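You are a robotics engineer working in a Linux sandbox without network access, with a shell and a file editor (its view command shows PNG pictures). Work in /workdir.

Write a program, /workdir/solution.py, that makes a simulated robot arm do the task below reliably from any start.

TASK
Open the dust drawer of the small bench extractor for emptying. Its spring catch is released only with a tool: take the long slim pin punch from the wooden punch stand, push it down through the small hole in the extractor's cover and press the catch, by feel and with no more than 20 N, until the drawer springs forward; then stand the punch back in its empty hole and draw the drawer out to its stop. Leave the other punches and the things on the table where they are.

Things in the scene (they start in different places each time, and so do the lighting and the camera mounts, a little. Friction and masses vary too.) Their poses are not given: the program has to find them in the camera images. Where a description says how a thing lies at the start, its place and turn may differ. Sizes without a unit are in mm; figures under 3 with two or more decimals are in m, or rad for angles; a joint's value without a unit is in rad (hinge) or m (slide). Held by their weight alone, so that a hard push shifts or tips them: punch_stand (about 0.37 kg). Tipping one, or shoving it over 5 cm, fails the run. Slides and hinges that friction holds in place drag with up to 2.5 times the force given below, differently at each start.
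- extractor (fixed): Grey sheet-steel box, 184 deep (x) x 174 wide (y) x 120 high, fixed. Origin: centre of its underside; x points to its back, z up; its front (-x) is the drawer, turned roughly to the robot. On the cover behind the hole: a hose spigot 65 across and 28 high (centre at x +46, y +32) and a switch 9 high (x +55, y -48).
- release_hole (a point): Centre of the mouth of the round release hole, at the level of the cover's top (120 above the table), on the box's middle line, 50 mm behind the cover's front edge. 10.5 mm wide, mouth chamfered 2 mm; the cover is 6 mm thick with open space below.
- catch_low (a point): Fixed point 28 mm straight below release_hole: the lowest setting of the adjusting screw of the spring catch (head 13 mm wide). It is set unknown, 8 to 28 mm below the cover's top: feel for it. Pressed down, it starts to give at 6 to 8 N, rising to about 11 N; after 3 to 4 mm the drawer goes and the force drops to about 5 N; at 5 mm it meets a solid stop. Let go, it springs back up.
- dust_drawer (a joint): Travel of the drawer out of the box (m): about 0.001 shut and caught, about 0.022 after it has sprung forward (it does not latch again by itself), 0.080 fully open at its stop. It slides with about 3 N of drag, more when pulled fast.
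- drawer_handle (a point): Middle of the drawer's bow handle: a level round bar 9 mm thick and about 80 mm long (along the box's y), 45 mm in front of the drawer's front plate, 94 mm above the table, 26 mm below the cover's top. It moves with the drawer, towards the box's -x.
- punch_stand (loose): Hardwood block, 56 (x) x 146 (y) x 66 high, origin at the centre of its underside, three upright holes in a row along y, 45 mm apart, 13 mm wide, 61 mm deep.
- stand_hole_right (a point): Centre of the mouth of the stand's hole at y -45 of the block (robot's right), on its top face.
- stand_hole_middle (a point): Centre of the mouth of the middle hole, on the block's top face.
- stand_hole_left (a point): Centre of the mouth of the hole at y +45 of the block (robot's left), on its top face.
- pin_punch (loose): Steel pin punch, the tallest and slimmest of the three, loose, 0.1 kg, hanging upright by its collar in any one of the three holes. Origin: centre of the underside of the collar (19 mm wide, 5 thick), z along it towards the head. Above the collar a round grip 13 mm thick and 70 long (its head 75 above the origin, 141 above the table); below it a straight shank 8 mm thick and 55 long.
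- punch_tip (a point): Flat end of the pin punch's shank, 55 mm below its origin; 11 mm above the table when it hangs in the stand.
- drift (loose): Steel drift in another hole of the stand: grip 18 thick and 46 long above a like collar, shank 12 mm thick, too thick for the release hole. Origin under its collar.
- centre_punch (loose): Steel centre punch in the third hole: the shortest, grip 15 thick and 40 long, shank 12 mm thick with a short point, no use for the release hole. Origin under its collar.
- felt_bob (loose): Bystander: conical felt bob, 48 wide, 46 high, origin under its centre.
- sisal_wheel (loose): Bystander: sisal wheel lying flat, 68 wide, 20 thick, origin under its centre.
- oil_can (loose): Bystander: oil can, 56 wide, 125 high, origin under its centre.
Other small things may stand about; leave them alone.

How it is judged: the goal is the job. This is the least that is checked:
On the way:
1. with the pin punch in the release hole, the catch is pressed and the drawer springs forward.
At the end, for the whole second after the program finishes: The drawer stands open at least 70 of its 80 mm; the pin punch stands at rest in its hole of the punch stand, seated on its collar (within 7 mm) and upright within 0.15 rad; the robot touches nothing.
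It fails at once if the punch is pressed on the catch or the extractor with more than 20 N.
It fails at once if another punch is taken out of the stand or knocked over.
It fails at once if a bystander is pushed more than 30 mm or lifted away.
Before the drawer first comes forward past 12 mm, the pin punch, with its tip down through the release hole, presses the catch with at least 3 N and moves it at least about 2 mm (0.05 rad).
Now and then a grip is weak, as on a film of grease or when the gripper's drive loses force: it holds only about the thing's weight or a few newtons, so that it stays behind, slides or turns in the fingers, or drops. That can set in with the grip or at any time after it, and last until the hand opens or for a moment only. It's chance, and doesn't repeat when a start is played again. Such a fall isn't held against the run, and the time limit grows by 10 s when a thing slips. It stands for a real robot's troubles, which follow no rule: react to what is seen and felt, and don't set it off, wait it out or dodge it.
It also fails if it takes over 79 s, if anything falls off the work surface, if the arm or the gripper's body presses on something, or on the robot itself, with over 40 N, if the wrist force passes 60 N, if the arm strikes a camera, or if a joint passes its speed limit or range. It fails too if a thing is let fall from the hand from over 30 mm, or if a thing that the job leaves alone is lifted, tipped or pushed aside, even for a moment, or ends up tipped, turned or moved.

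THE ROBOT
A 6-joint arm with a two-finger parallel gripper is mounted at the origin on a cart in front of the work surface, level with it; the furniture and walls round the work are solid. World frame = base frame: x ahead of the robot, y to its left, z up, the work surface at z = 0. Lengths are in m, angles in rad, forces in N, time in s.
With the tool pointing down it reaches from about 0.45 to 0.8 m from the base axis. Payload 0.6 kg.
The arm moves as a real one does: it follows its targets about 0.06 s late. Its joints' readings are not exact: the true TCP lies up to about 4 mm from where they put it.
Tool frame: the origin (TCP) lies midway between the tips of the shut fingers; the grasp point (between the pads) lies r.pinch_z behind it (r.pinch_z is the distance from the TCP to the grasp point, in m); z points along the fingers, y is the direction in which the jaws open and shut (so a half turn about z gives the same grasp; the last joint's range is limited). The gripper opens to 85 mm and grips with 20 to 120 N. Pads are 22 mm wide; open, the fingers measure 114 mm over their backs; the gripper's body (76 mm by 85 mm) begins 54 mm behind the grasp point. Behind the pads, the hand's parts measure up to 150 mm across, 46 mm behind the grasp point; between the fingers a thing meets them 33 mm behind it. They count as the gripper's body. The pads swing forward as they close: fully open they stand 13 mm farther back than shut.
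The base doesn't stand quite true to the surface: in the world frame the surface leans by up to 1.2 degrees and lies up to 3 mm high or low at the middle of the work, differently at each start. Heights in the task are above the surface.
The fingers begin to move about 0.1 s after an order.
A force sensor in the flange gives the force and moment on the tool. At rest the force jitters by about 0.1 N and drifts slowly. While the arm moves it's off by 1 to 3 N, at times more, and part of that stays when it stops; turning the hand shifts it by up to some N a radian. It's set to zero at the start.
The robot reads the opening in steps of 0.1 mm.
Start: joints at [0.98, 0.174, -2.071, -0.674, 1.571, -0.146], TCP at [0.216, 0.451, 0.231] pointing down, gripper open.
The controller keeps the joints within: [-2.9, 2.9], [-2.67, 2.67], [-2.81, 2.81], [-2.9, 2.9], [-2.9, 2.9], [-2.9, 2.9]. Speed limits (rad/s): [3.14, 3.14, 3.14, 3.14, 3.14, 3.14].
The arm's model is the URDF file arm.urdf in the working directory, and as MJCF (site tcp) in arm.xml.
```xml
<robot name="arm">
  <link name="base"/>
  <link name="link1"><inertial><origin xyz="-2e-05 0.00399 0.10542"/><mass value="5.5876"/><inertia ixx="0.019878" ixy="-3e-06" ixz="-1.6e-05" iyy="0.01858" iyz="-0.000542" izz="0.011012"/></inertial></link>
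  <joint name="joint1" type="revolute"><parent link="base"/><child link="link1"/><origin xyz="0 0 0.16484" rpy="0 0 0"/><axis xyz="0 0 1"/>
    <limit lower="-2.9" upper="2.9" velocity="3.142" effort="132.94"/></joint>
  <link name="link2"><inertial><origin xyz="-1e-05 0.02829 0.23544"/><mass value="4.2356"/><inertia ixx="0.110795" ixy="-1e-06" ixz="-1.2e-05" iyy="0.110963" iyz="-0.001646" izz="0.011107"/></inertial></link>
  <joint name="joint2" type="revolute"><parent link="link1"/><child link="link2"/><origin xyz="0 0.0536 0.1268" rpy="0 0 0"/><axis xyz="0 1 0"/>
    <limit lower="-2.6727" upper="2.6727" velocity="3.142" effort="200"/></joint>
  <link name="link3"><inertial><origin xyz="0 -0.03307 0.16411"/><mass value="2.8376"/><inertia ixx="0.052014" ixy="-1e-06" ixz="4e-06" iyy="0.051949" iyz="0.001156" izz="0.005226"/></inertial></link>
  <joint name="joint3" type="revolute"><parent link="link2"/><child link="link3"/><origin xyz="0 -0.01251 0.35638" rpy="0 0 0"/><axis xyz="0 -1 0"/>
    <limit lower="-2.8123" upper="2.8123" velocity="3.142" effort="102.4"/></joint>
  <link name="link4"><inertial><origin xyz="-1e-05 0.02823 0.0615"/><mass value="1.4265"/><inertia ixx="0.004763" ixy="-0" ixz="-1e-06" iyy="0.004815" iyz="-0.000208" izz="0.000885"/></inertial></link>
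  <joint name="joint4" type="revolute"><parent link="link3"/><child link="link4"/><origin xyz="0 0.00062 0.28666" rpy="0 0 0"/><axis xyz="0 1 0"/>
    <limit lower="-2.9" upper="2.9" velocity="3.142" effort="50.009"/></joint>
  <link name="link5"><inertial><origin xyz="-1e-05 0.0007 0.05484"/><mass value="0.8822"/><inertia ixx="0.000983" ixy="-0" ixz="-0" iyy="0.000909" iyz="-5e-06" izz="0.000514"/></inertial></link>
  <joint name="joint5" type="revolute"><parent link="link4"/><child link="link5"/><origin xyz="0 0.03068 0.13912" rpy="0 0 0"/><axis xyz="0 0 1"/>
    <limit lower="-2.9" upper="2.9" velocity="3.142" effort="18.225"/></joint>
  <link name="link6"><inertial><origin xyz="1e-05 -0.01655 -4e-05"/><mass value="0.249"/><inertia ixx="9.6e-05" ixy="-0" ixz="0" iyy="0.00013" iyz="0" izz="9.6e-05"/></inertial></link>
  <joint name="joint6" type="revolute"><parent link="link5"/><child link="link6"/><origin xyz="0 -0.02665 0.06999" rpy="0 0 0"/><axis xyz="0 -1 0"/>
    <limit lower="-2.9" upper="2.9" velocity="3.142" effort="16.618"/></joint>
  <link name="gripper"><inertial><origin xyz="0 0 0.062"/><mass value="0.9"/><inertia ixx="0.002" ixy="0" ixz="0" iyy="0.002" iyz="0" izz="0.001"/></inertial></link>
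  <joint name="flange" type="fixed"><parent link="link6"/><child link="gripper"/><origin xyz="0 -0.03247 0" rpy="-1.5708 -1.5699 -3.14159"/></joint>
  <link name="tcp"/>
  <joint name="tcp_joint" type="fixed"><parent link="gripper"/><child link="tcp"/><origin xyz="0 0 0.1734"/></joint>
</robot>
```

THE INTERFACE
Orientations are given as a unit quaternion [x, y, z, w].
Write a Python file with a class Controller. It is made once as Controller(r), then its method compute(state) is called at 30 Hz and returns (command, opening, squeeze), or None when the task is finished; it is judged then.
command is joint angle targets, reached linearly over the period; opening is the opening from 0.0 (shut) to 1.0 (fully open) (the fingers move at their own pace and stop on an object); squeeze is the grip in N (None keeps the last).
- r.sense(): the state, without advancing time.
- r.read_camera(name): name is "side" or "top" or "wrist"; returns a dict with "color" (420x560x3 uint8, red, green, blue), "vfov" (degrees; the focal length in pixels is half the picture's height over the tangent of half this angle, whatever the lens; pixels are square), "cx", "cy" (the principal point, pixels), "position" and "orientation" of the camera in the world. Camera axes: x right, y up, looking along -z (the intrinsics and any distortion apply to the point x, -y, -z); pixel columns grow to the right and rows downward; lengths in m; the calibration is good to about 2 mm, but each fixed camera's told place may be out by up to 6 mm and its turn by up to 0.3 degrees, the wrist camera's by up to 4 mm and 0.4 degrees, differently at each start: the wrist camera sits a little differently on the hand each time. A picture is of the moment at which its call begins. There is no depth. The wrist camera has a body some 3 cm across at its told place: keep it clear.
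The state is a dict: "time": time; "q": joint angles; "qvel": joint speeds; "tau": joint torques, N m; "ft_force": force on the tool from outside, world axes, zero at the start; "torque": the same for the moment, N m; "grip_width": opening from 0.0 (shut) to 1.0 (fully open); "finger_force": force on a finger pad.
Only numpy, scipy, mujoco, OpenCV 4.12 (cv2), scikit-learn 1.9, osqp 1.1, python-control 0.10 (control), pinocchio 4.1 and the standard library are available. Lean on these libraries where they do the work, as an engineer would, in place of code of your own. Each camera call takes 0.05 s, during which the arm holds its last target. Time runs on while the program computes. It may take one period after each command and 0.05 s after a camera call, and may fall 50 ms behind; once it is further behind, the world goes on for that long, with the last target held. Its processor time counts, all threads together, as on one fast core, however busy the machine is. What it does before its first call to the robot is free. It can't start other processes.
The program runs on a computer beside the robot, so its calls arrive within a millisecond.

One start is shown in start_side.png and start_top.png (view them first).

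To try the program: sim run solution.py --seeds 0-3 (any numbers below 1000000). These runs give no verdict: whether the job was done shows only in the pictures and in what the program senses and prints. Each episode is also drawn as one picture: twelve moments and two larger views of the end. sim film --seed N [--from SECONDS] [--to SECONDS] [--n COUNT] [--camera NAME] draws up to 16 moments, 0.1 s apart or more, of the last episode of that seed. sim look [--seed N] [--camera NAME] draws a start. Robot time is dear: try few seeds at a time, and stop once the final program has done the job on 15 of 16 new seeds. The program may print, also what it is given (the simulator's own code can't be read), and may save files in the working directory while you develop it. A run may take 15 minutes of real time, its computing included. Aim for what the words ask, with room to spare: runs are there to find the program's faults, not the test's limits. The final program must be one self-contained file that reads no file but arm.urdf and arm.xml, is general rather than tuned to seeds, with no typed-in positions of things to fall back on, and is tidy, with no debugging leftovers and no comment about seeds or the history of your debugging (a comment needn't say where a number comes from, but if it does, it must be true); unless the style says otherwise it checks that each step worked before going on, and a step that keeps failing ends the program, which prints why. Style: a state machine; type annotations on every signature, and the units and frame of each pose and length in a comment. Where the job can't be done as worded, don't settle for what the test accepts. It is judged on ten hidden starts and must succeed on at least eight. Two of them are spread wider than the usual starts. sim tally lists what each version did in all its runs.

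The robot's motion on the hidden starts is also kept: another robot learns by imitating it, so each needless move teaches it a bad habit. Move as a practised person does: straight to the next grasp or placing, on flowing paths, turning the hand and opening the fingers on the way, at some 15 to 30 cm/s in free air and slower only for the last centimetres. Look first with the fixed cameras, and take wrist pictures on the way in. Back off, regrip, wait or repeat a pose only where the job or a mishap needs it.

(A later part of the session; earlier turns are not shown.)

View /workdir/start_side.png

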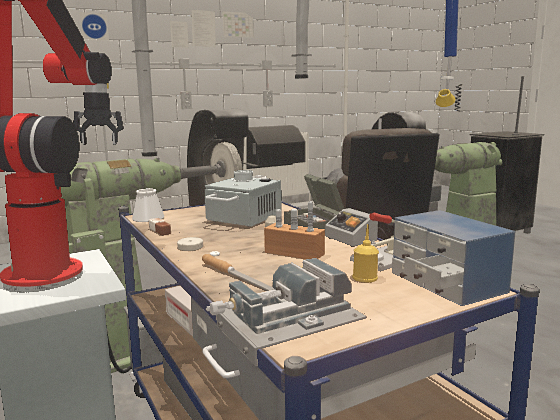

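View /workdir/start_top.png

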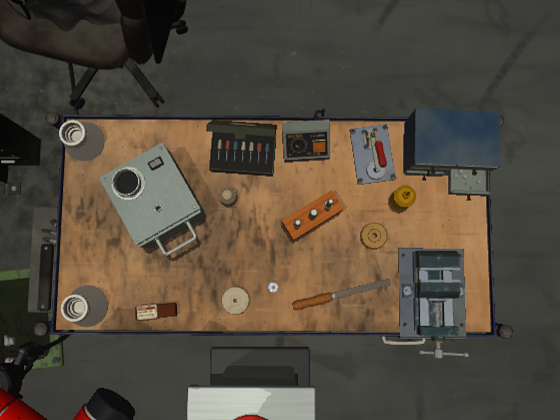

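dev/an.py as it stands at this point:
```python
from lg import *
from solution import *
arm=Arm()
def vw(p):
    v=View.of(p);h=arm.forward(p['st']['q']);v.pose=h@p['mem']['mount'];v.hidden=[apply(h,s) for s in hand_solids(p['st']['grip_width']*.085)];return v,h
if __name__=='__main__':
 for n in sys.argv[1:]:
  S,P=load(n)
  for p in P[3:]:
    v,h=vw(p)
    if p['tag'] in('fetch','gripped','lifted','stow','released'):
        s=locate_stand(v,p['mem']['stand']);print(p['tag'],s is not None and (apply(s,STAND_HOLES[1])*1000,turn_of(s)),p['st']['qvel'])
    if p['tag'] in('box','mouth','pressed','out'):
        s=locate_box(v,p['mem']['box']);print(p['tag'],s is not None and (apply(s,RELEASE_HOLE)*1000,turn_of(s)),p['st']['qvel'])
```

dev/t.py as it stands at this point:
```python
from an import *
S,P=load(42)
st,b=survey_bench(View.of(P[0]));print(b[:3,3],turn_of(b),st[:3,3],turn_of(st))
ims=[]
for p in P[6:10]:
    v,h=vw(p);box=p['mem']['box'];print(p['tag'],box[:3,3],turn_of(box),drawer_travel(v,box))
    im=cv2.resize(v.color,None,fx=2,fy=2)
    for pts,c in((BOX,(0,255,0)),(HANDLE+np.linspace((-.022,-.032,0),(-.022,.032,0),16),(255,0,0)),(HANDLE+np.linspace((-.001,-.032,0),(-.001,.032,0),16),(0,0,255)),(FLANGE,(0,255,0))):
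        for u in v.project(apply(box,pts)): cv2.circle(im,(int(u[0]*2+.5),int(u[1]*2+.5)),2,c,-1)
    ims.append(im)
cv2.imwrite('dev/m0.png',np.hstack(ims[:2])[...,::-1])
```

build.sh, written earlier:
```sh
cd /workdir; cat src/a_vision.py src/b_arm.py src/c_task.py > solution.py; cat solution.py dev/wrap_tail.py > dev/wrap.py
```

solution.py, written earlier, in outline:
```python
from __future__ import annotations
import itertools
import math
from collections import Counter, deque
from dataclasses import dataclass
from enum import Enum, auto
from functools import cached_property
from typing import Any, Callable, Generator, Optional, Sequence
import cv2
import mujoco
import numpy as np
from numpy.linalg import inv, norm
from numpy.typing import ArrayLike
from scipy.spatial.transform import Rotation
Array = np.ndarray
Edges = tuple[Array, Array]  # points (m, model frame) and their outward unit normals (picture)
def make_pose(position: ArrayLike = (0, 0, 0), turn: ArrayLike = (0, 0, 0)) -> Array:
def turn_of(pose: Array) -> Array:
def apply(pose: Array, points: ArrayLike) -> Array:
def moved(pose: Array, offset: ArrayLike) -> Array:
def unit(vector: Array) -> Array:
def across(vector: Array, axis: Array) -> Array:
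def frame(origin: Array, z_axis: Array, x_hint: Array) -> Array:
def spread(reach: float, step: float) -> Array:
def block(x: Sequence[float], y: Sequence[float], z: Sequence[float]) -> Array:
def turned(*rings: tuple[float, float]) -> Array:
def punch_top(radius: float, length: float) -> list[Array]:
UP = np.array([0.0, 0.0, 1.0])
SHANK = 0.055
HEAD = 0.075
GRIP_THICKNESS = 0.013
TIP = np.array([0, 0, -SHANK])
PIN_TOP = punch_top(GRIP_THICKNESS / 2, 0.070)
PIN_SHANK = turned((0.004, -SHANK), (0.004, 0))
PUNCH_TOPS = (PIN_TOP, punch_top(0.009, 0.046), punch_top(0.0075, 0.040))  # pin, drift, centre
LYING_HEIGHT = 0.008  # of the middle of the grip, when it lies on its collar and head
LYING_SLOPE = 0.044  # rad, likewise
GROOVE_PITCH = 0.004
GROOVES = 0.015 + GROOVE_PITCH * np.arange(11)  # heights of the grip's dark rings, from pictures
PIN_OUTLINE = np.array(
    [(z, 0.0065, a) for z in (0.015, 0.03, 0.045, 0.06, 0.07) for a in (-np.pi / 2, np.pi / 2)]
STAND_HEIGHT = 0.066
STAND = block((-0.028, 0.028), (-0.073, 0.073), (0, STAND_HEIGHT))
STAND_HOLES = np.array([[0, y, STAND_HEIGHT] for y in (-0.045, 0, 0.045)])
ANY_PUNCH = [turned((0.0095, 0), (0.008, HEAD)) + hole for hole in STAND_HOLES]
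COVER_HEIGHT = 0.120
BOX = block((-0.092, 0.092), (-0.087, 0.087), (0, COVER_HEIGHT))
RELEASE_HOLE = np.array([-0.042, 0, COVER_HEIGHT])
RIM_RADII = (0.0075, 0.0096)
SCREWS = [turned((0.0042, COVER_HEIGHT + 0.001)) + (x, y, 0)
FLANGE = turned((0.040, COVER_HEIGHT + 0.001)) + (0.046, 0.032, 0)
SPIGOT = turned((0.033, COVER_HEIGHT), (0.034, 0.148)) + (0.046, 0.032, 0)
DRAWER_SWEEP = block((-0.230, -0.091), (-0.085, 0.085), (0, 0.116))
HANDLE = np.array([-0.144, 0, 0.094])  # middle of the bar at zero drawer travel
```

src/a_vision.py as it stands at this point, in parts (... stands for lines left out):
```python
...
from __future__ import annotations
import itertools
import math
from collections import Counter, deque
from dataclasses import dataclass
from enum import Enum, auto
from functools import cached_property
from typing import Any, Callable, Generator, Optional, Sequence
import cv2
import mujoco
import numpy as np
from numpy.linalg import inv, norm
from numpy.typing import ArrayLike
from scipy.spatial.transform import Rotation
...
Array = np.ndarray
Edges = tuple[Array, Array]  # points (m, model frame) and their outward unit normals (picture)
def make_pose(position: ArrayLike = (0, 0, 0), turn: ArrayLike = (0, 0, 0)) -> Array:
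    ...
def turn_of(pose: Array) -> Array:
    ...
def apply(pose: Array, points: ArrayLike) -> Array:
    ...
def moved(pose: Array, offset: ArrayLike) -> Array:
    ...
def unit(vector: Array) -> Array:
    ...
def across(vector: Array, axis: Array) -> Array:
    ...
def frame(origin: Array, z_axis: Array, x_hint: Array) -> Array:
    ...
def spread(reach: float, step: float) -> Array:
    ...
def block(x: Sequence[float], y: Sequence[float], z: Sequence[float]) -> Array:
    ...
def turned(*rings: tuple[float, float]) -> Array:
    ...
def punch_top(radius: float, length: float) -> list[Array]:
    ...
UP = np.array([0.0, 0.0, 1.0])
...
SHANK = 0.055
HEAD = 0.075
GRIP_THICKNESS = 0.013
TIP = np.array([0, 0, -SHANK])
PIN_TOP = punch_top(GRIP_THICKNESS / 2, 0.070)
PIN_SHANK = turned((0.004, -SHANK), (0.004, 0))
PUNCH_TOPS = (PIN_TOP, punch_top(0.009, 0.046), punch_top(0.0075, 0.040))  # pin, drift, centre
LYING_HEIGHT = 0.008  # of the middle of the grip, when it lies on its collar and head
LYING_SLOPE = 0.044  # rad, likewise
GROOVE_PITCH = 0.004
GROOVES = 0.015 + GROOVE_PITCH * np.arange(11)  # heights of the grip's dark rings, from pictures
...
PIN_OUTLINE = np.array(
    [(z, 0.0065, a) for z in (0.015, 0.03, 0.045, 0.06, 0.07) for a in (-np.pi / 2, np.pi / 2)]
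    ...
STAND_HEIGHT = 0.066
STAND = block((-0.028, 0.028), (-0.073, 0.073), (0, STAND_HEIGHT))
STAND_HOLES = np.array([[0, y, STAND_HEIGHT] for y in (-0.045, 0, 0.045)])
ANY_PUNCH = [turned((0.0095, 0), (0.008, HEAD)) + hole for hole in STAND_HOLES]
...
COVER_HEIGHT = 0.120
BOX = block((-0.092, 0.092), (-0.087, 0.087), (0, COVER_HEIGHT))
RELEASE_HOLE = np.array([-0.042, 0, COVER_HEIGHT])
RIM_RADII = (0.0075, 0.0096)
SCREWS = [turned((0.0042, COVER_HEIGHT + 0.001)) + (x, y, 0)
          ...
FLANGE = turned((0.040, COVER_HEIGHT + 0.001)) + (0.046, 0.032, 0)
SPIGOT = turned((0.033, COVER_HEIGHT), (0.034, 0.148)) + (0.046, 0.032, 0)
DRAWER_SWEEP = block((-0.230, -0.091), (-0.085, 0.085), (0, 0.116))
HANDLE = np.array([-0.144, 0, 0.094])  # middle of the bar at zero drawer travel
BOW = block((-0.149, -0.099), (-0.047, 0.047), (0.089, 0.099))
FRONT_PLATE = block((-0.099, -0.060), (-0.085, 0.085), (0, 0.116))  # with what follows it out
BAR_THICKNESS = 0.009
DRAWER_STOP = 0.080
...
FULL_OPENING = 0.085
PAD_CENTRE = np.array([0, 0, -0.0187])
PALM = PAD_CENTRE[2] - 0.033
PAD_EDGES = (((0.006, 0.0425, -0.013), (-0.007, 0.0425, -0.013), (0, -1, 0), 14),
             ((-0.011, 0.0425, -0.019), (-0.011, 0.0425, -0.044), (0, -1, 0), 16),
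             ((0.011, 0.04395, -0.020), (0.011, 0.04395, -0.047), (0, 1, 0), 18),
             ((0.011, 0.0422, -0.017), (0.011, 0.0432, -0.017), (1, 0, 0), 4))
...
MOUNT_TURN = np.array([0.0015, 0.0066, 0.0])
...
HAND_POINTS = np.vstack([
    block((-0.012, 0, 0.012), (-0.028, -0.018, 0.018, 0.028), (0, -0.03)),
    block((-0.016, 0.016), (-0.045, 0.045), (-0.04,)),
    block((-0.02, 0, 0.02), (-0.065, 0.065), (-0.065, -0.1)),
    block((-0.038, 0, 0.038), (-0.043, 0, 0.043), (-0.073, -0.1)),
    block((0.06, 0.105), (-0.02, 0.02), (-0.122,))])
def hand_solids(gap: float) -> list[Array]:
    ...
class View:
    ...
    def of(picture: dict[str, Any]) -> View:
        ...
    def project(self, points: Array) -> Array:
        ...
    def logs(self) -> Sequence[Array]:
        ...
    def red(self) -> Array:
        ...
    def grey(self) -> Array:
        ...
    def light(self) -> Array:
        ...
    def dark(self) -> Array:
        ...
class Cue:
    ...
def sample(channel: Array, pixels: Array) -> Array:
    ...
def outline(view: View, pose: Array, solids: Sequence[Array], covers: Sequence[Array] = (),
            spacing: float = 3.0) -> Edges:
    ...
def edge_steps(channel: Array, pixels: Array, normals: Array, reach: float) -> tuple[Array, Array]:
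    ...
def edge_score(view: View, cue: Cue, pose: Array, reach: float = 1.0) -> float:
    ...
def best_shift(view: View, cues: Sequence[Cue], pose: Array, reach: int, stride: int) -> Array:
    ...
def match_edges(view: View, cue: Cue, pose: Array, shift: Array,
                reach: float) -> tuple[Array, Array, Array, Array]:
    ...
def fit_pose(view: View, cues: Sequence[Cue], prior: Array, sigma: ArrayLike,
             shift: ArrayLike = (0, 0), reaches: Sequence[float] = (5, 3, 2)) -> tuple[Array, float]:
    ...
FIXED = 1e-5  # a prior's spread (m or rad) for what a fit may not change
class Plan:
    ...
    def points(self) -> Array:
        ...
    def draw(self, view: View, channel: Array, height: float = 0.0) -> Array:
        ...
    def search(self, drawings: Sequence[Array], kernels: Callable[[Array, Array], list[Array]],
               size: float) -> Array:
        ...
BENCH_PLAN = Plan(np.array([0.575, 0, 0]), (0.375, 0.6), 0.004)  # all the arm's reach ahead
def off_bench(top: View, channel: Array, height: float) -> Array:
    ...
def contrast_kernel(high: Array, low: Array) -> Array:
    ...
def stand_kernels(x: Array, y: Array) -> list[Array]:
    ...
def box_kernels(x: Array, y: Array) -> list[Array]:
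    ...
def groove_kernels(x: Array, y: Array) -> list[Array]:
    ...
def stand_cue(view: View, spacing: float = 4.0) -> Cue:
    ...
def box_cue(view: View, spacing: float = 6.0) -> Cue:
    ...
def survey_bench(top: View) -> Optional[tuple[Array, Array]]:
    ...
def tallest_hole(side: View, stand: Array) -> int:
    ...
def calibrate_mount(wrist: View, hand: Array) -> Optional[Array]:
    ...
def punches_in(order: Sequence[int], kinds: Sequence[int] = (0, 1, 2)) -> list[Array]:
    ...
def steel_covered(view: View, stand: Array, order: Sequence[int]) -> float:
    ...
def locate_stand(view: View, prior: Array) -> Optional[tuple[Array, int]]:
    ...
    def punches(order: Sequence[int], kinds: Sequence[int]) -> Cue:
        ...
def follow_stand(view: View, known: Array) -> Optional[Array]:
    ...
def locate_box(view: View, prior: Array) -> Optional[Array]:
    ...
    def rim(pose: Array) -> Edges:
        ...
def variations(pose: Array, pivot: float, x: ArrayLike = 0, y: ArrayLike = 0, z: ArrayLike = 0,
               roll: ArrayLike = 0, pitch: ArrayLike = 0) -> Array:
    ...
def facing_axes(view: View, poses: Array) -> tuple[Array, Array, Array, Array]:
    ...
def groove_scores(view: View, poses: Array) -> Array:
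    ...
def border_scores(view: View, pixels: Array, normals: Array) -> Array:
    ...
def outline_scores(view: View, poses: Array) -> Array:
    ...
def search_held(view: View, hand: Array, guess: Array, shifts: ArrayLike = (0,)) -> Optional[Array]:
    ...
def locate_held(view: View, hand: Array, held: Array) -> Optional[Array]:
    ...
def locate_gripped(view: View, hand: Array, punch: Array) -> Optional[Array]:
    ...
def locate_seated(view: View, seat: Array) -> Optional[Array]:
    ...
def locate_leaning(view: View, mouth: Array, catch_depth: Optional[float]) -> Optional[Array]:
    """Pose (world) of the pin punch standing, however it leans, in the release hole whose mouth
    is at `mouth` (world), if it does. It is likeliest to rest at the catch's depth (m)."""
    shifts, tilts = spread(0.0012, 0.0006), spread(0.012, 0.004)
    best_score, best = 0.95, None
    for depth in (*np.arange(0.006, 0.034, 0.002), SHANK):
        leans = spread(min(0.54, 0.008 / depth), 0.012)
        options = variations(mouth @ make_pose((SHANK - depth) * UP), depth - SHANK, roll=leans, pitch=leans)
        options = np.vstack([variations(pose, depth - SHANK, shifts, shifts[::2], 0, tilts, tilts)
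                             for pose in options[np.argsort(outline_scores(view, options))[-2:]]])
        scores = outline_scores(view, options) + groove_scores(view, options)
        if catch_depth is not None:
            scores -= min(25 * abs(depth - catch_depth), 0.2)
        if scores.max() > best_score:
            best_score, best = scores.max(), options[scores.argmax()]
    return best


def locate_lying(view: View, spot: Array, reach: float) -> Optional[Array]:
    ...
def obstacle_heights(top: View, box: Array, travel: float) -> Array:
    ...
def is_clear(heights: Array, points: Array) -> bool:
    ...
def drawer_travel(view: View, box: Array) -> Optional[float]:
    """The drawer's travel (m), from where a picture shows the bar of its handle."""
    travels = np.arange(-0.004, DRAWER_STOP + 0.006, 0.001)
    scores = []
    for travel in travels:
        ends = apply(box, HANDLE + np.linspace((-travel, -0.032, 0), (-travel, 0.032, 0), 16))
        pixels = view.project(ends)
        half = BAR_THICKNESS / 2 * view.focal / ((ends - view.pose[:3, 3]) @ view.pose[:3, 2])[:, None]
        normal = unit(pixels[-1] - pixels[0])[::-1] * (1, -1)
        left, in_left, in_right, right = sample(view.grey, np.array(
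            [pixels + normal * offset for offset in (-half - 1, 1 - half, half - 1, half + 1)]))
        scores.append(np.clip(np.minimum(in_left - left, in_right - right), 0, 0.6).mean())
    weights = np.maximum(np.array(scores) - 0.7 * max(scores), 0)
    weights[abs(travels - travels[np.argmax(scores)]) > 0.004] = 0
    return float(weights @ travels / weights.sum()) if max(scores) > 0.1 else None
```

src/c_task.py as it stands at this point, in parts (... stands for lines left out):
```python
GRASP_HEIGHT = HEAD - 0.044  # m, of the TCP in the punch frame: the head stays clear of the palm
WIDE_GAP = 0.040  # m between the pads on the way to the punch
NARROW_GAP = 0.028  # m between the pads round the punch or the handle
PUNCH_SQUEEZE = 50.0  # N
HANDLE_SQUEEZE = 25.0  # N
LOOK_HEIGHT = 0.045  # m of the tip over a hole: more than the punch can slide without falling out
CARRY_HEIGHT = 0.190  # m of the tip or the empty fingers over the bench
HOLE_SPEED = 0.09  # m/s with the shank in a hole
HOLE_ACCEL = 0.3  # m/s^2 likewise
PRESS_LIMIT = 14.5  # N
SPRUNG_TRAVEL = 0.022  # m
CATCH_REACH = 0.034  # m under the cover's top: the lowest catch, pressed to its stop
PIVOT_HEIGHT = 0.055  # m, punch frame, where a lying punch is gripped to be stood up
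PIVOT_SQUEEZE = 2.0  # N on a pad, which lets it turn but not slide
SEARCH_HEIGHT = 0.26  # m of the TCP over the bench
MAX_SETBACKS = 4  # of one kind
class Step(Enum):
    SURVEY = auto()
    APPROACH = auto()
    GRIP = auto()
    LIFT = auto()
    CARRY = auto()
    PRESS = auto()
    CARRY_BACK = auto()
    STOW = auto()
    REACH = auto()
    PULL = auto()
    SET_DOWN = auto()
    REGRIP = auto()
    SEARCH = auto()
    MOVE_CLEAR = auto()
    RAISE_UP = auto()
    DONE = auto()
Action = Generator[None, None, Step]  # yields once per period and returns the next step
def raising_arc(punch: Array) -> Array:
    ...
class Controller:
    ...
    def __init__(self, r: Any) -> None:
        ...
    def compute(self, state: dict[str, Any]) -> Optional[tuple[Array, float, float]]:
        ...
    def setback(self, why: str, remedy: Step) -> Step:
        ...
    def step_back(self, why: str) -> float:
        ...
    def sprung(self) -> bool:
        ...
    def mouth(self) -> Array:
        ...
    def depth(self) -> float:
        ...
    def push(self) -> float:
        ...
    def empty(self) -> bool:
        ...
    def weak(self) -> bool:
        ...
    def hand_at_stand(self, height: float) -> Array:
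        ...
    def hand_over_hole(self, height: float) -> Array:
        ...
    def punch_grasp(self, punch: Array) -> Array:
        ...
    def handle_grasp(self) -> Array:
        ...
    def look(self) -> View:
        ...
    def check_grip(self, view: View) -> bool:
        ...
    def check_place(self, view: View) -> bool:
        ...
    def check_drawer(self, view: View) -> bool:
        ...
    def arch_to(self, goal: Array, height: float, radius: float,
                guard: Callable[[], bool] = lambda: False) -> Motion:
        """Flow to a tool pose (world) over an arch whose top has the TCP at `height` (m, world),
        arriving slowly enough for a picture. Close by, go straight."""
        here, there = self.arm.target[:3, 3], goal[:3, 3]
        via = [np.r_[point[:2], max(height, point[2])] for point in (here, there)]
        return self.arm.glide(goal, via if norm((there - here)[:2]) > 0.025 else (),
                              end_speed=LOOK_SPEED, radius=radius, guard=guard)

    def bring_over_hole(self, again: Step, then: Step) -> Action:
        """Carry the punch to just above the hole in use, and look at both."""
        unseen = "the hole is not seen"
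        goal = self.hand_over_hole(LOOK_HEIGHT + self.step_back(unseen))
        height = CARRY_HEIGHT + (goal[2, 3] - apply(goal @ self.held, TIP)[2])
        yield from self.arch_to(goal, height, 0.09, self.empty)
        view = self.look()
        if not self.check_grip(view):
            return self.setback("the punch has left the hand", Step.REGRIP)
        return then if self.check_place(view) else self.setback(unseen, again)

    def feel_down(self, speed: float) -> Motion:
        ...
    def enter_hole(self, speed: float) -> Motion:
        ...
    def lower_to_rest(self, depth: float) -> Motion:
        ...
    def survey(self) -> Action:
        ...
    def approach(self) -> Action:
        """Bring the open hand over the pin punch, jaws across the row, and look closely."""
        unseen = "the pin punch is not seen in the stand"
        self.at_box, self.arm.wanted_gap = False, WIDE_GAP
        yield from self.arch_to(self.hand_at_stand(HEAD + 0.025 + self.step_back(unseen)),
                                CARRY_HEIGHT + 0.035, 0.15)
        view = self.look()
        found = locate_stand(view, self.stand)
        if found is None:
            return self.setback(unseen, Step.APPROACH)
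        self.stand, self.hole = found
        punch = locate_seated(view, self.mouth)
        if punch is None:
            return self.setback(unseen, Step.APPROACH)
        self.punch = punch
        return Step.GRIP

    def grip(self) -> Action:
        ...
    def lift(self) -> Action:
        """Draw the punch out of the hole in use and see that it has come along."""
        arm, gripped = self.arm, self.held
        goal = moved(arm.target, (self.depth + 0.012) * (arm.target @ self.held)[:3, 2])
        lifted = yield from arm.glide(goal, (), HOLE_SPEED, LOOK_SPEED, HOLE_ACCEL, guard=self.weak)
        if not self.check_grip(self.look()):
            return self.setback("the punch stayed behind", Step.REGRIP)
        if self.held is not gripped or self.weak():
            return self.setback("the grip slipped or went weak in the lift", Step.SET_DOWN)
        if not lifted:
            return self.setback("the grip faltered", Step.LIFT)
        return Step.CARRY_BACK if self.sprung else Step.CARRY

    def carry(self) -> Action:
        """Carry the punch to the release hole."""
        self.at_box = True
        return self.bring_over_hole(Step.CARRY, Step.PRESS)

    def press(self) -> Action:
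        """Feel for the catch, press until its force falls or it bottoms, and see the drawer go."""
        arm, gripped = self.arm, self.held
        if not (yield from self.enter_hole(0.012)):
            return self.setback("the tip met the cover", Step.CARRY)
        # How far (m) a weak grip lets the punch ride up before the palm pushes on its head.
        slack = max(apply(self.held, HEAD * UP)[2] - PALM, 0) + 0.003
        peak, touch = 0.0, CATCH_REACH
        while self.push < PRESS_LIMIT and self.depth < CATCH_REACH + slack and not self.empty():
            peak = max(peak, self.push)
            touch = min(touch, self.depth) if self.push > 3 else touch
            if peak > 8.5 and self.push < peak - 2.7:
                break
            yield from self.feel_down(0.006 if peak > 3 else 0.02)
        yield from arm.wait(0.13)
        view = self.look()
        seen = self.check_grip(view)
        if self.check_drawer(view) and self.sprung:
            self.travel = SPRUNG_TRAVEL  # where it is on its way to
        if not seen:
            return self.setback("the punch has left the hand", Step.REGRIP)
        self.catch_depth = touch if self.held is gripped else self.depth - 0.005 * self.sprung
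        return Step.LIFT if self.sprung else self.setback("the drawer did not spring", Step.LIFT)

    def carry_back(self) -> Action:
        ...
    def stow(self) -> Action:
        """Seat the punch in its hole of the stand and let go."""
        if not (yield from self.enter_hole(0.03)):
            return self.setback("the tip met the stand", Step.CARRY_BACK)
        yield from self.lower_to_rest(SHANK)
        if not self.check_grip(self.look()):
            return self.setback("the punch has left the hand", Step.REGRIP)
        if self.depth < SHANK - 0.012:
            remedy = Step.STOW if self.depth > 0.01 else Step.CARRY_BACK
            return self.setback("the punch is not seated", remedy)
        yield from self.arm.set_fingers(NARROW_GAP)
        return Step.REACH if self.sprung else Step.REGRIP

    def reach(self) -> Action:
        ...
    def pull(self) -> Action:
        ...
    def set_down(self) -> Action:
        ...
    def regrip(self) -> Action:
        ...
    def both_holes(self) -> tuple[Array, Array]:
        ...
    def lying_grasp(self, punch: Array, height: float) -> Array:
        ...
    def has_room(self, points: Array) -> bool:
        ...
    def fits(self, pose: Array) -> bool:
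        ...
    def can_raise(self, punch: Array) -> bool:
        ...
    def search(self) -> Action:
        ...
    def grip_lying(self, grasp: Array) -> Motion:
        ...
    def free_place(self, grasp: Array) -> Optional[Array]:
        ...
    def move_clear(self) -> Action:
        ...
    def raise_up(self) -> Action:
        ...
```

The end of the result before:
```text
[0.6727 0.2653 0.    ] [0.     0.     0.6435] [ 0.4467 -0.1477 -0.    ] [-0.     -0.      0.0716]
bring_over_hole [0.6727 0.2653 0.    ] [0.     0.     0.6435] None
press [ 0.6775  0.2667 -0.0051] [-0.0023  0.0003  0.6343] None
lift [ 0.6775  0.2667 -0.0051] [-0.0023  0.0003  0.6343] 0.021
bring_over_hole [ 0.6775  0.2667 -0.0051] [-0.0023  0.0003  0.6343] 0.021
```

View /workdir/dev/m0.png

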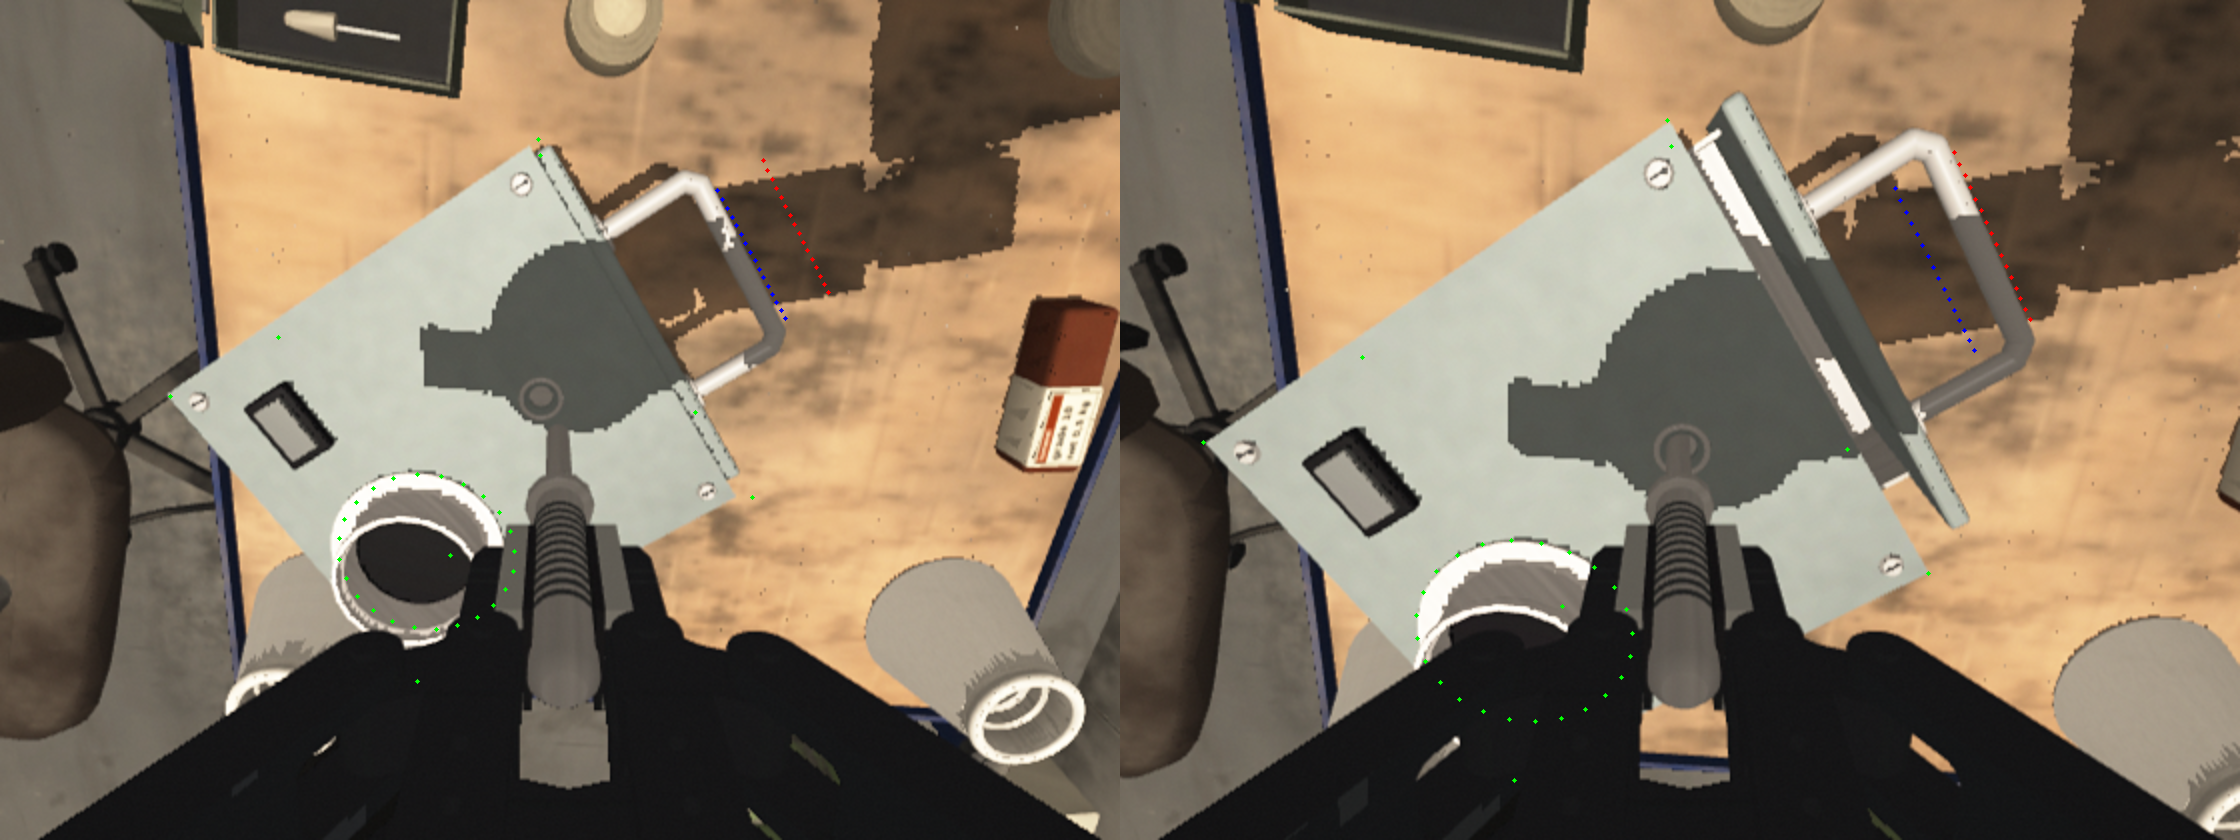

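```bash
cd /workdir && cat > dev/t.py <<'E'
from an import *
import glob
def sc(view,box,out,inn,ch,both=True):
    travels = np.arange(-0.004, DRAWER_STOP + 0.006, 0.001);scores=[]
    for travel in travels:
        ends = apply(box, HANDLE + np.linspace((-travel, -0.032, 0), (-travel, 0.032, 0), 16))
        pixels = view.project(ends)
        half = BAR_THICKNESS / 2 * view.focal / ((ends - view.pose[:3, 3]) @ view.pose[:3, 2])[:, None]
        normal = unit(pixels[-1] - pixels[0])[::-1] * (1, -1)
        l,a,b,r = sample(ch, np.array([pixels + normal * o for o in (-out(half), -inn(half), inn(half), out(half))]))
        scores.append(np.clip(np.minimum(a - l, b - r), 0, 0.6).mean())
    scores=np.array(scores);k=scores.argmax()
    weights = np.maximum(scores - 0.7 * max(scores), 0);weights[abs(travels - travels[k]) > 0.004] = 0
    return f"{1000*weights@travels/weights.sum():5.1f} {scores[k]:.2f}/{scores[abs(travels-travels[k])>.008].max():.2f}"
for n in [*range(2,27),41,42]:
    S,P=load(n);mount=calibrate_mount(View.of(P[2]),arm.forward(P[2]['st']['q']))
    for p in P[3:]:
      if p['tag'] in('press','reach','pull'):
        p['mem']['mount']=mount
        v,h=vw(p);box=p['mem']['box']
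        print(n,p['tag'].ljust(5),sc(v,box,lambda h:h+1,lambda h:h-1,v.grey),'|',sc(v,box,lambda h:1.5*h,lambda h:.5*h,v.grey),'|',sc(v,box,lambda h:1.5*h,lambda h:.5*h,-v.red))
E
python dev/t.py
```

```text
2 press  10.7 0.23/0.00 |  10.6 0.38/0.01 |  10.6 0.17/0.00
2 reach  22.0 0.27/0.02 |  21.5 0.36/0.05 |  21.6 0.16/0.02
2 pull   80.0 0.28/0.02 |  80.3 0.37/0.05 |  80.4 0.17/0.02
3 press  15.0 0.16/0.01 |  15.3 0.31/0.01 |  15.4 0.12/0.01
3 reach  21.0 0.21/0.02 |  21.5 0.31/0.03 |  21.4 0.12/0.01
3 pull   80.0 0.29/0.02 |  79.7 0.33/0.04 |  79.8 0.13/0.02
4 press  13.0 0.18/0.01 |  13.0 0.33/0.02 |  13.1 0.17/0.01
4 reach  21.0 0.23/0.02 |  21.5 0.34/0.05 |  21.5 0.17/0.03
4 pull   80.0 0.33/0.03 |  80.0 0.34/0.06 |  80.0 0.18/0.03
5 press  18.2 0.18/0.00 |  18.3 0.38/0.00 |  18.4 0.14/0.00
5 reach  22.0 0.29/0.03 |  21.6 0.37/0.05 |  21.6 0.13/0.03
5 pull   80.0 0.37/0.02 |  79.8 0.38/0.05 |  80.0 0.13/0.02
6 press  11.7 0.23/0.01 |  11.8 0.37/0.01 |  13.0 0.14/0.01
6 reach  21.0 0.15/0.02 |  21.4 0.32/0.05 |  21.0 0.08/0.03
6 pull   80.0 0.35/0.01 |  79.7 0.40/0.04 |  79.8 0.15/0.02
7 press  10.0 0.28/0.01 |  10.0 0.38/0.01 |  10.0 0.14/0.00
7 reach  21.0 0.26/0.02 |  21.5 0.36/0.05 |  21.6 0.13/0.03
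7 pull   80.0 0.33/0.01 |  80.0 0.35/0.04 |  80.0 0.12/0.02
8 press   9.0 0.17/0.01 |   9.3 0.28/0.01 |   9.3 0.13/0.01
8 reach  21.6 0.24/0.02 |  21.6 0.42/0.05 |  21.6 0.19/0.03
8 pull   80.0 0.34/0.02 |  80.5 0.41/0.06 |  80.5 0.19/0.03
9 press  12.0 0.17/0.01 |  11.6 0.20/0.01 |  11.6 0.10/0.01
9 reach  22.0 0.27/0.01 |  22.5 0.34/0.05 |  22.5 0.16/0.03
9 pull   81.0 0.31/0.01 |  80.8 0.36/0.03 |  80.7 0.17/0.02
10 press  17.0 0.25/0.00 |  17.0 0.42/0.01 |  17.0 0.20/0.00
10 reach  22.0 0.34/0.02 |  21.6 0.40/0.05 |  21.6 0.17/0.02
10 pull   80.0 0.42/0.03 |  80.5 0.44/0.05 |  80.4 0.23/0.03
11 press  11.0 0.11/0.00 |  10.7 0.40/0.01 |  10.7 0.20/0.00
11 reach  21.9 0.26/0.02 |  21.3 0.41/0.05 |  21.2 0.21/0.02
11 pull   80.0 0.29/0.03 |  80.0 0.44/0.06 |  80.0 0.21/0.02
12 press   9.0 0.18/0.00 |   9.2 0.37/0.01 |   9.3 0.19/0.00
12 reach  21.0 0.35/0.02 |  20.9 0.35/0.03 |  20.9 0.18/0.01
12 pull   79.7 0.19/0.02 |  79.6 0.39/0.06 |  79.5 0.21/0.02
13 press  18.0 0.16/0.00 |  18.2 0.34/0.01 |  18.1 0.19/0.00
13 reach  22.0 0.29/0.01 |  21.6 0.33/0.04 |  21.6 0.18/0.02
13 pull   80.0 0.30/0.02 |  79.9 0.32/0.02 |  79.8 0.18/0.01
14 press  14.0 0.27/0.00 |  13.7 0.36/0.00 |  13.6 0.14/0.00
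14 reach  21.0 0.23/0.01 |  21.6 0.34/0.05 |  21.5 0.13/0.03
14 pull   80.0 0.32/0.02 |  79.9 0.34/0.02 |  80.0 0.14/0.01
15 press  12.0 0.20/0.00 |  12.1 0.34/0.01 |  12.3 0.16/0.00
15 reach  21.0 0.22/0.01 |  21.4 0.34/0.04 |  21.4 0.15/0.02
15 pull   80.0 0.32/0.01 |  80.2 0.35/0.05 |  80.0 0.16/0.03
16 press  20.0 0.22/0.01 |  20.1 0.31/0.01 |  20.1 0.17/0.01
16 reach  22.0 0.30/0.01 |  22.1 0.31/0.05 |  22.1 0.18/0.02
16 pull   80.0 0.28/0.01 |  80.5 0.30/0.04 |  80.5 0.17/0.02
17 press  16.0 0.23/0.00 |  15.8 0.38/0.01 |  15.7 0.17/0.00
17 reach  21.0 0.26/0.03 |  21.5 0.36/0.06 |  21.4 0.15/0.02
17 pull   80.0 0.26/0.01 |  79.6 0.37/0.05 |  79.5 0.15/0.02
18 press  17.0 0.16/0.00 |  16.7 0.36/0.01 |  16.8 0.18/0.00
18 reach  21.7 0.23/0.02 |  21.5 0.38/0.03 |  21.5 0.18/0.02
18 pull   80.0 0.36/0.02 |  79.9 0.37/0.04 |  79.8 0.18/0.02
19 press  14.0 0.17/0.00 |  14.1 0.31/0.01 |  14.1 0.16/0.01
19 reach  22.0 0.22/0.02 |  21.6 0.31/0.05 |  21.6 0.15/0.03
19 pull   80.0 0.31/0.02 |  80.3 0.33/0.05 |  80.3 0.16/0.02
20 press  15.0 0.27/0.00 |  15.1 0.35/0.01 |  15.1 0.15/0.00
20 reach  21.0 0.27/0.02 |  20.7 0.37/0.05 |  20.7 0.15/0.03
20 pull   79.0 0.35/0.02 |  79.5 0.37/0.04 |  79.5 0.16/0.02
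21 press  10.0 0.24/0.00 |  10.0 0.38/0.01 |  10.1 0.17/0.00
21 reach  21.0 0.30/0.02 |  20.7 0.35/0.03 |  20.8 0.15/0.01
21 pull   80.0 0.21/0.03 |  79.5 0.36/0.05 |  79.5 0.15/0.03
22 press  12.6 0.13/0.01 |  12.3 0.26/0.03 |  12.4 0.13/0.02
23 press  11.9 0.16/0.00 |  11.8 0.43/0.01 |  11.8 0.18/0.00
23 reach  22.0 0.28/0.01 |  21.3 0.37/0.03 |  21.1 0.16/0.02
23 pull   80.0 0.32/0.01 |  80.3 0.38/0.05 |  80.2 0.16/0.02
25 press  12.0 0.17/0.01 |  11.6 0.26/0.03 |  11.7 0.13/0.02
41 press   4.7 0.19/0.00 |   4.7 0.35/0.01 |   4.6 0.17/0.00
41 reach  22.0 0.20/0.02 |  22.5 0.30/0.05 |  22.6 0.13/0.02
41 pull   81.0 0.31/0.02 |  80.5 0.37/0.05 |  80.5 0.18/0.02
42 press  16.0 0.05/0.01 |  16.5 0.32/0.01 |  16.4 0.15/0.00
42 press  21.0 0.06/0.00 |  21.4 0.32/0.01 |  21.3 0.15/0.00
42 press  21.0 0.04/0.01 |  21.4 0.32/0.01 |  21.3 0.15/0.00
42 press  21.0 0.06/0.00 |  21.3 0.32/0.01 |  21.3 0.15/0.01
42 press  21.0 0.07/0.01 |  21.3 0.33/0.01 |  21.1 0.15/0.01
```

```bash
cd /workdir && python - <<'E'
p='src/a_vision.py';s=open(p).read()
s=s.replace("[pixels + normal * offset for offset in (-half - 1, 1 - half, half - 1, half + 1)]))","[pixels + normal * half * offset for offset in (-1.5, -0.5, 0.5, 1.5)]))")
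s=s.replace('''        options = variations(mouth @ make_pose((SHANK - depth) * UP), depth - SHANK, roll=leans, pitch=leans)
''','''        upright = mouth @ make_pose((SHANK - depth) * UP)
        options = variations(upright, depth - SHANK, roll=leans, pitch=leans)
''')
open(p,'w').write(s)
p='src/c_task.py';s=open(p).read()
s=s.replace('''        if not self.check_grip(self.look()):
            return self.setback("the punch stayed behind", Step.REGRIP)
''','''        view = self.look()
        if self.at_box:
            self.check_drawer(view)
        if not self.check_grip(view):
            return self.setback("the punch stayed behind", Step.REGRIP)
''')
s=s.replace('''        return Step.LIFT if self.sprung else self.setback("the drawer did not spring", Step.LIFT)''','''        return Step.LIFT if self.sprung else self.setback("the drawer is not seen to spring", Step.LIFT)''')
open(p,'w').write(s)
E
sh dev/build.sh
cat > dev/t.py <<'E'
from an import *
import solution
sup=[];_f=solution.fit_pose;_e=solution.edge_score;es=[]
def fp(*a,**k):
    r=_f(*a,**k);sup.append(r[1]);return r
def ee(*a,**k):
    r=_e(*a,**k);es.append(r);return r
solution.fit_pose=fp;solution.edge_score=ee
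for n in [*range(2,27),*range(28,43)]:
  try:
    S,P=load(n);mount=calibrate_mount(View.of(P[2]),arm.forward(P[2]['st']['q']));o=[];seen=set()
    sup.clear();survey_bench(View.of(P[0]));o.append('top %.2f %.2f'%tuple(sup))
    for p in P[3:]:
        m=p['mem'];m['mount']=mount;v,h=vw(p);t=p['tag'];sup.clear()
        if (t,m['at_box']) in seen: continue
        seen.add((t,m['at_box']))
        if t=='approach':
            s,k=locate_stand(v,m['stand']);op=variations(s@make_pose(STAND_HOLES[k]),0,x=spread(.0025,.00025),y=spread(.0025,.00025))
            o.append('stand %.2f seat %.2f'%(sup[0],(outline_scores(v,op)+.3*groove_scores(v,op)).max()))
        if t in('lift','press','stow','bring_over_hole') and p['st']['grip_width']>.1 and n>=9:
            held=m['held'];pv=min(apply(inv(held), PAD_CENTRE)[2], HEAD)
            near = groove_scores(v, h @ variations(held, pv, z=spread(0.0005, 0.00025))).max()
            riv = groove_scores(v, h @ variations(held, pv, z=spread(0.009, 0.0005),pitch=spread(0.04, 0.005))).max()
            o.append('%s %.2f/%.2f'%(t[0],near,near/riv))
        if t=='bring_over_hole':
            v.hidden+=[apply(h@m['held'],x) for x in (*PIN_TOP,PIN_SHANK)]
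            if m['at_box']: es.clear();locate_box(v,m['box']);o.append('BOX %.2f rim %.2f'%(sup[0],es[0] if es else 0))
            else: follow_stand(v,m['stand']);o.append('FOL %.2f'%sup[0])
        if t=='lift' and m['at_box']: o.append('trav %s'%np.round(drawer_travel(v,m['box']) or -1,3))
    print(n,' '.join(o))
  except Exception as e: print(n,repr(e))
E
python dev/t.py
```

```text
2 top 0.76 1.00 stand 1.00 seat 1.04 BOX 0.75 rim 1.00 trav 0.02 FOL 1.00
3 top 1.00 1.00 stand 1.00 seat 0.93 BOX 0.93 rim 1.00 trav 0.02 FOL 1.00
4 top 0.81 0.95 stand 1.00 seat 1.02 BOX 0.85 rim 1.00 trav 0.02 FOL 1.00
5 top 0.66 0.99 stand 1.00 seat 1.03 BOX 0.84 rim 1.00 trav 0.022 FOL 1.00
6 top 1.00 1.00 stand 1.00 seat 1.01 BOX 0.82 rim 1.00 trav 0.021 FOL 1.00
7 top 1.00 0.96 stand 1.00 seat 1.01 BOX 0.83 rim 0.95 trav 0.021 FOL 1.00
8 top 1.00 1.00 stand 1.00 seat 1.01 BOX 0.81 rim 1.00 trav 0.021 FOL 1.00
9 top 1.00 1.00 stand 1.00 seat 1.11 l -0.02/-0.03 b 0.12/0.18 BOX 0.70 rim 0.99 p -0.07/-0.11 l 0.08/0.11 trav 0.021 b 0.00/0.01 FOL 1.00 s -0.03/-0.04
10 top 1.00 0.71 stand 1.00 seat 1.02 l 0.02/0.03 b 0.10/0.14 BOX 0.81 rim 1.00 p 0.01/0.01 l 0.08/0.11 trav 0.022 b 0.04/0.06 FOL 1.00 s 0.03/0.04
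11 top 0.94 1.00 stand 1.00 seat 1.02 l 0.07/0.08 b 0.01/0.02 BOX 0.98 rim 1.00 p -0.05/-0.05 l 0.04/0.04 trav 0.021 b 0.05/0.06 FOL 1.00 s 0.08/0.10
12 top 0.84 1.00 stand 0.96 seat 1.02 l -0.10/-0.12 b -0.07/-0.08 BOX 0.86 rim 0.87 p -0.14/-0.17 l -0.09/-0.10 trav 0.02 b -0.08/-0.09 FOL 1.00 s -0.09/-0.10
13 top 1.00 0.92 stand 1.00 seat 1.03 l -0.07/-0.08 b 0.04/0.05 BOX 0.85 rim 1.00 p -0.06/-0.07 l 0.01/0.01 trav 0.022 b -0.04/-0.05 FOL 1.00 s -0.03/-0.03
14 top 1.00 1.00 stand 1.00 seat 1.02 l -0.05/-0.06 b 0.07/0.09 BOX 0.82 rim 0.96 p -0.09/-0.12 l 0.00/0.01 trav 0.021 b -0.03/-0.04 FOL 1.00 s -0.05/-0.06
15 top 1.00 0.87 stand 1.00 seat 1.00 l 0.01/0.02 b 0.12/0.17 BOX 0.83 rim 1.00 p 0.04/0.06 l 0.07/0.10 trav 0.021 b 0.02/0.03 FOL 1.00 s 0.06/0.07
16 top 0.94 0.99 stand 1.00 seat 1.00 b 0.76/0.99 BOX 0.81 rim 0.98 p 0.78/1.00 l 0.78/0.99 trav 0.022 b 0.77/0.99 FOL 1.00 s 0.83/1.00
17 top 1.00 1.00 stand 1.00 seat 1.07 l 0.88/1.00 b 0.88/1.00 BOX 0.83 rim 0.99 p 0.87/1.00 l 0.87/1.00 trav 0.02 b 0.86/1.00 FOL 1.00 s 0.87/1.00
18 top 0.90 1.00 stand 1.00 seat 1.00 l 0.83/1.00 b 0.83/1.00 BOX 0.86 rim 0.96 p 0.82/1.00 l 0.83/1.00 trav 0.021 b 0.82/1.00 FOL 1.00 s 0.82/1.00
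19 top 1.00 0.97 stand 0.99 seat 1.01 l 0.85/1.00 b -0.35/-0.80 BOX 0.77 rim 0.92 p 0.64/1.01 l 0.85/1.00 trav 0.021 b 0.84/1.00 FOL 1.00 s 0.84/1.00
20 top 0.94 0.99 stand 1.00 seat 1.01 l 0.82/1.00 b 0.81/1.00 BOX 0.93 rim 1.00 p 0.54/0.77 l 0.79/1.00 trav 0.02 b 0.78/1.00 FOL 1.00 s 0.79/1.00
21 top 1.00 0.98 stand 1.00 seat 1.02 l 0.75/1.00 b 0.77/1.00 BOX 0.86 rim 1.00 p 0.76/1.00 l 0.17/0.39 trav 0.021 b 0.75/1.00 FOL 1.00 s 0.73/1.00
22 top 1.00 1.00 stand 1.00 seat 1.01 l 0.83/1.00 b 0.82/1.00 BOX 0.75 rim 1.00 p 0.83/1.00 l 0.83/1.00 trav 0.021 FOL 1.00
23 top 1.00 0.99 stand 1.00 seat 1.00 l 0.87/1.00 b 0.86/1.00 BOX 0.91 rim 1.00 p 0.87/1.00 l 0.86/1.00 trav 0.022 b 0.86/1.00 FOL 1.00 s 0.86/1.00
24 top 1.00 0.99 stand 1.00 seat 1.04 l 0.82/1.01 BOX 0.89 rim 1.00
25 top 1.00 1.00 stand 1.00 seat 1.01 l 0.83/1.00 b 0.82/1.00 BOX 0.76 rim 1.00 p 0.82/0.99 l 0.83/1.00 trav 0.021 FOL 1.00 s 0.81/0.98
26 top 1.00 0.99 stand 1.00 seat 1.04 l 0.86/1.00 BOX 0.87 rim 1.00
28 top 1.00 1.00 stand 1.00 seat 1.02 l 0.76/1.00 b 0.75/0.99 BOX 0.82 rim 1.00 p 0.75/1.00 l 0.75/1.00 trav 0.022 FOL 1.00
29 top 1.00 1.00 stand 1.00 seat 1.02 l 0.82/1.00 BOX 0.89 rim 1.00
30 top 1.00 0.99 stand 1.00 seat 1.04 l 0.86/1.00 BOX 0.88 rim 1.00 b 0.94/1.00 FOL 1.00 s 0.88/0.97 p 0.81/1.00 l 0.80/1.00 trav 0.02
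31 top 1.00 1.00 stand 1.00 seat 1.02 l 0.75/1.00 b 0.75/0.99 BOX 0.84 rim 1.00 p -0.44/-0.69 l 0.87/0.99 trav 0.021 FOL 1.00
32 top 1.00 1.00 stand 1.00 seat 1.02 l 0.82/1.00 BOX 0.89 rim 1.00
33 top 1.00 0.90 stand 0.97 seat 1.05 l 0.86/0.99 b 0.83/0.98 BOX 0.85 rim 1.00 p 0.87/1.00 l 0.85/0.99 trav 0.019 FOL 0.80
34 top 1.00 1.00 stand 1.00 seat 1.02 l 0.82/1.00 BOX 0.89 rim 1.00 b 0.92/1.00 FOL 1.00 s 0.82/0.89 p 0.86/1.00 l 0.85/1.00 trav 0.019
35 top 1.00 1.00 stand 0.98 seat 1.00 l 0.79/1.00 b 0.80/1.00 BOX 0.80 rim 1.00 p 0.79/1.00 l 0.50/0.63 trav 0.021 b 0.71/1.00 FOL 1.00 s 0.71/1.00
36 top 1.00 0.99 stand 1.00 seat 1.02 l 0.88/1.00 b 0.88/1.00 BOX 0.83 rim 1.00 p 0.87/1.00 l 0.88/1.00 trav 0.023 FOL 0.94 s 0.90/1.00
37 top 0.99 1.00 stand 1.00 seat 1.02 l 0.87/1.00 BOX 0.94 rim 0.99
38 top 0.87 1.00 stand 0.99 seat 1.02 l 0.86/1.00 b 0.85/1.00 BOX 0.82 rim 0.94
39 top 0.66 0.99 stand 1.00 seat 1.03 l 0.89/1.00 b 0.88/1.00 BOX 0.83 rim 0.97 p 0.88/1.01 l -0.74/-0.84 trav 0.021 b 0.87/1.00 FOL 1.00 s 0.87/1.00
40 top 0.87 1.00 stand 0.99 seat 1.02 l 0.85/1.00 b 0.84/1.00 BOX 0.82 rim 0.96 b 0.89/0.99 FOL 1.00 s 0.46/0.50 l 0.86/1.00 trav 0.019
41 top 1.00 0.88 stand 1.00 seat 1.02 l 0.80/1.00 b 0.77/0.99 BOX 0.92 rim 1.00 p 0.78/1.00 l 0.78/0.99 trav 0.023 b 0.79/1.00 FOL 1.00 s 0.80/1.00
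42 top 1.00 0.93 stand 1.00 seat 0.99 l 0.86/1.00 b 0.86/1.00 BOX 0.84 rim 1.00 p 0.87/1.00 l 0.87/1.00 trav 0.021
```

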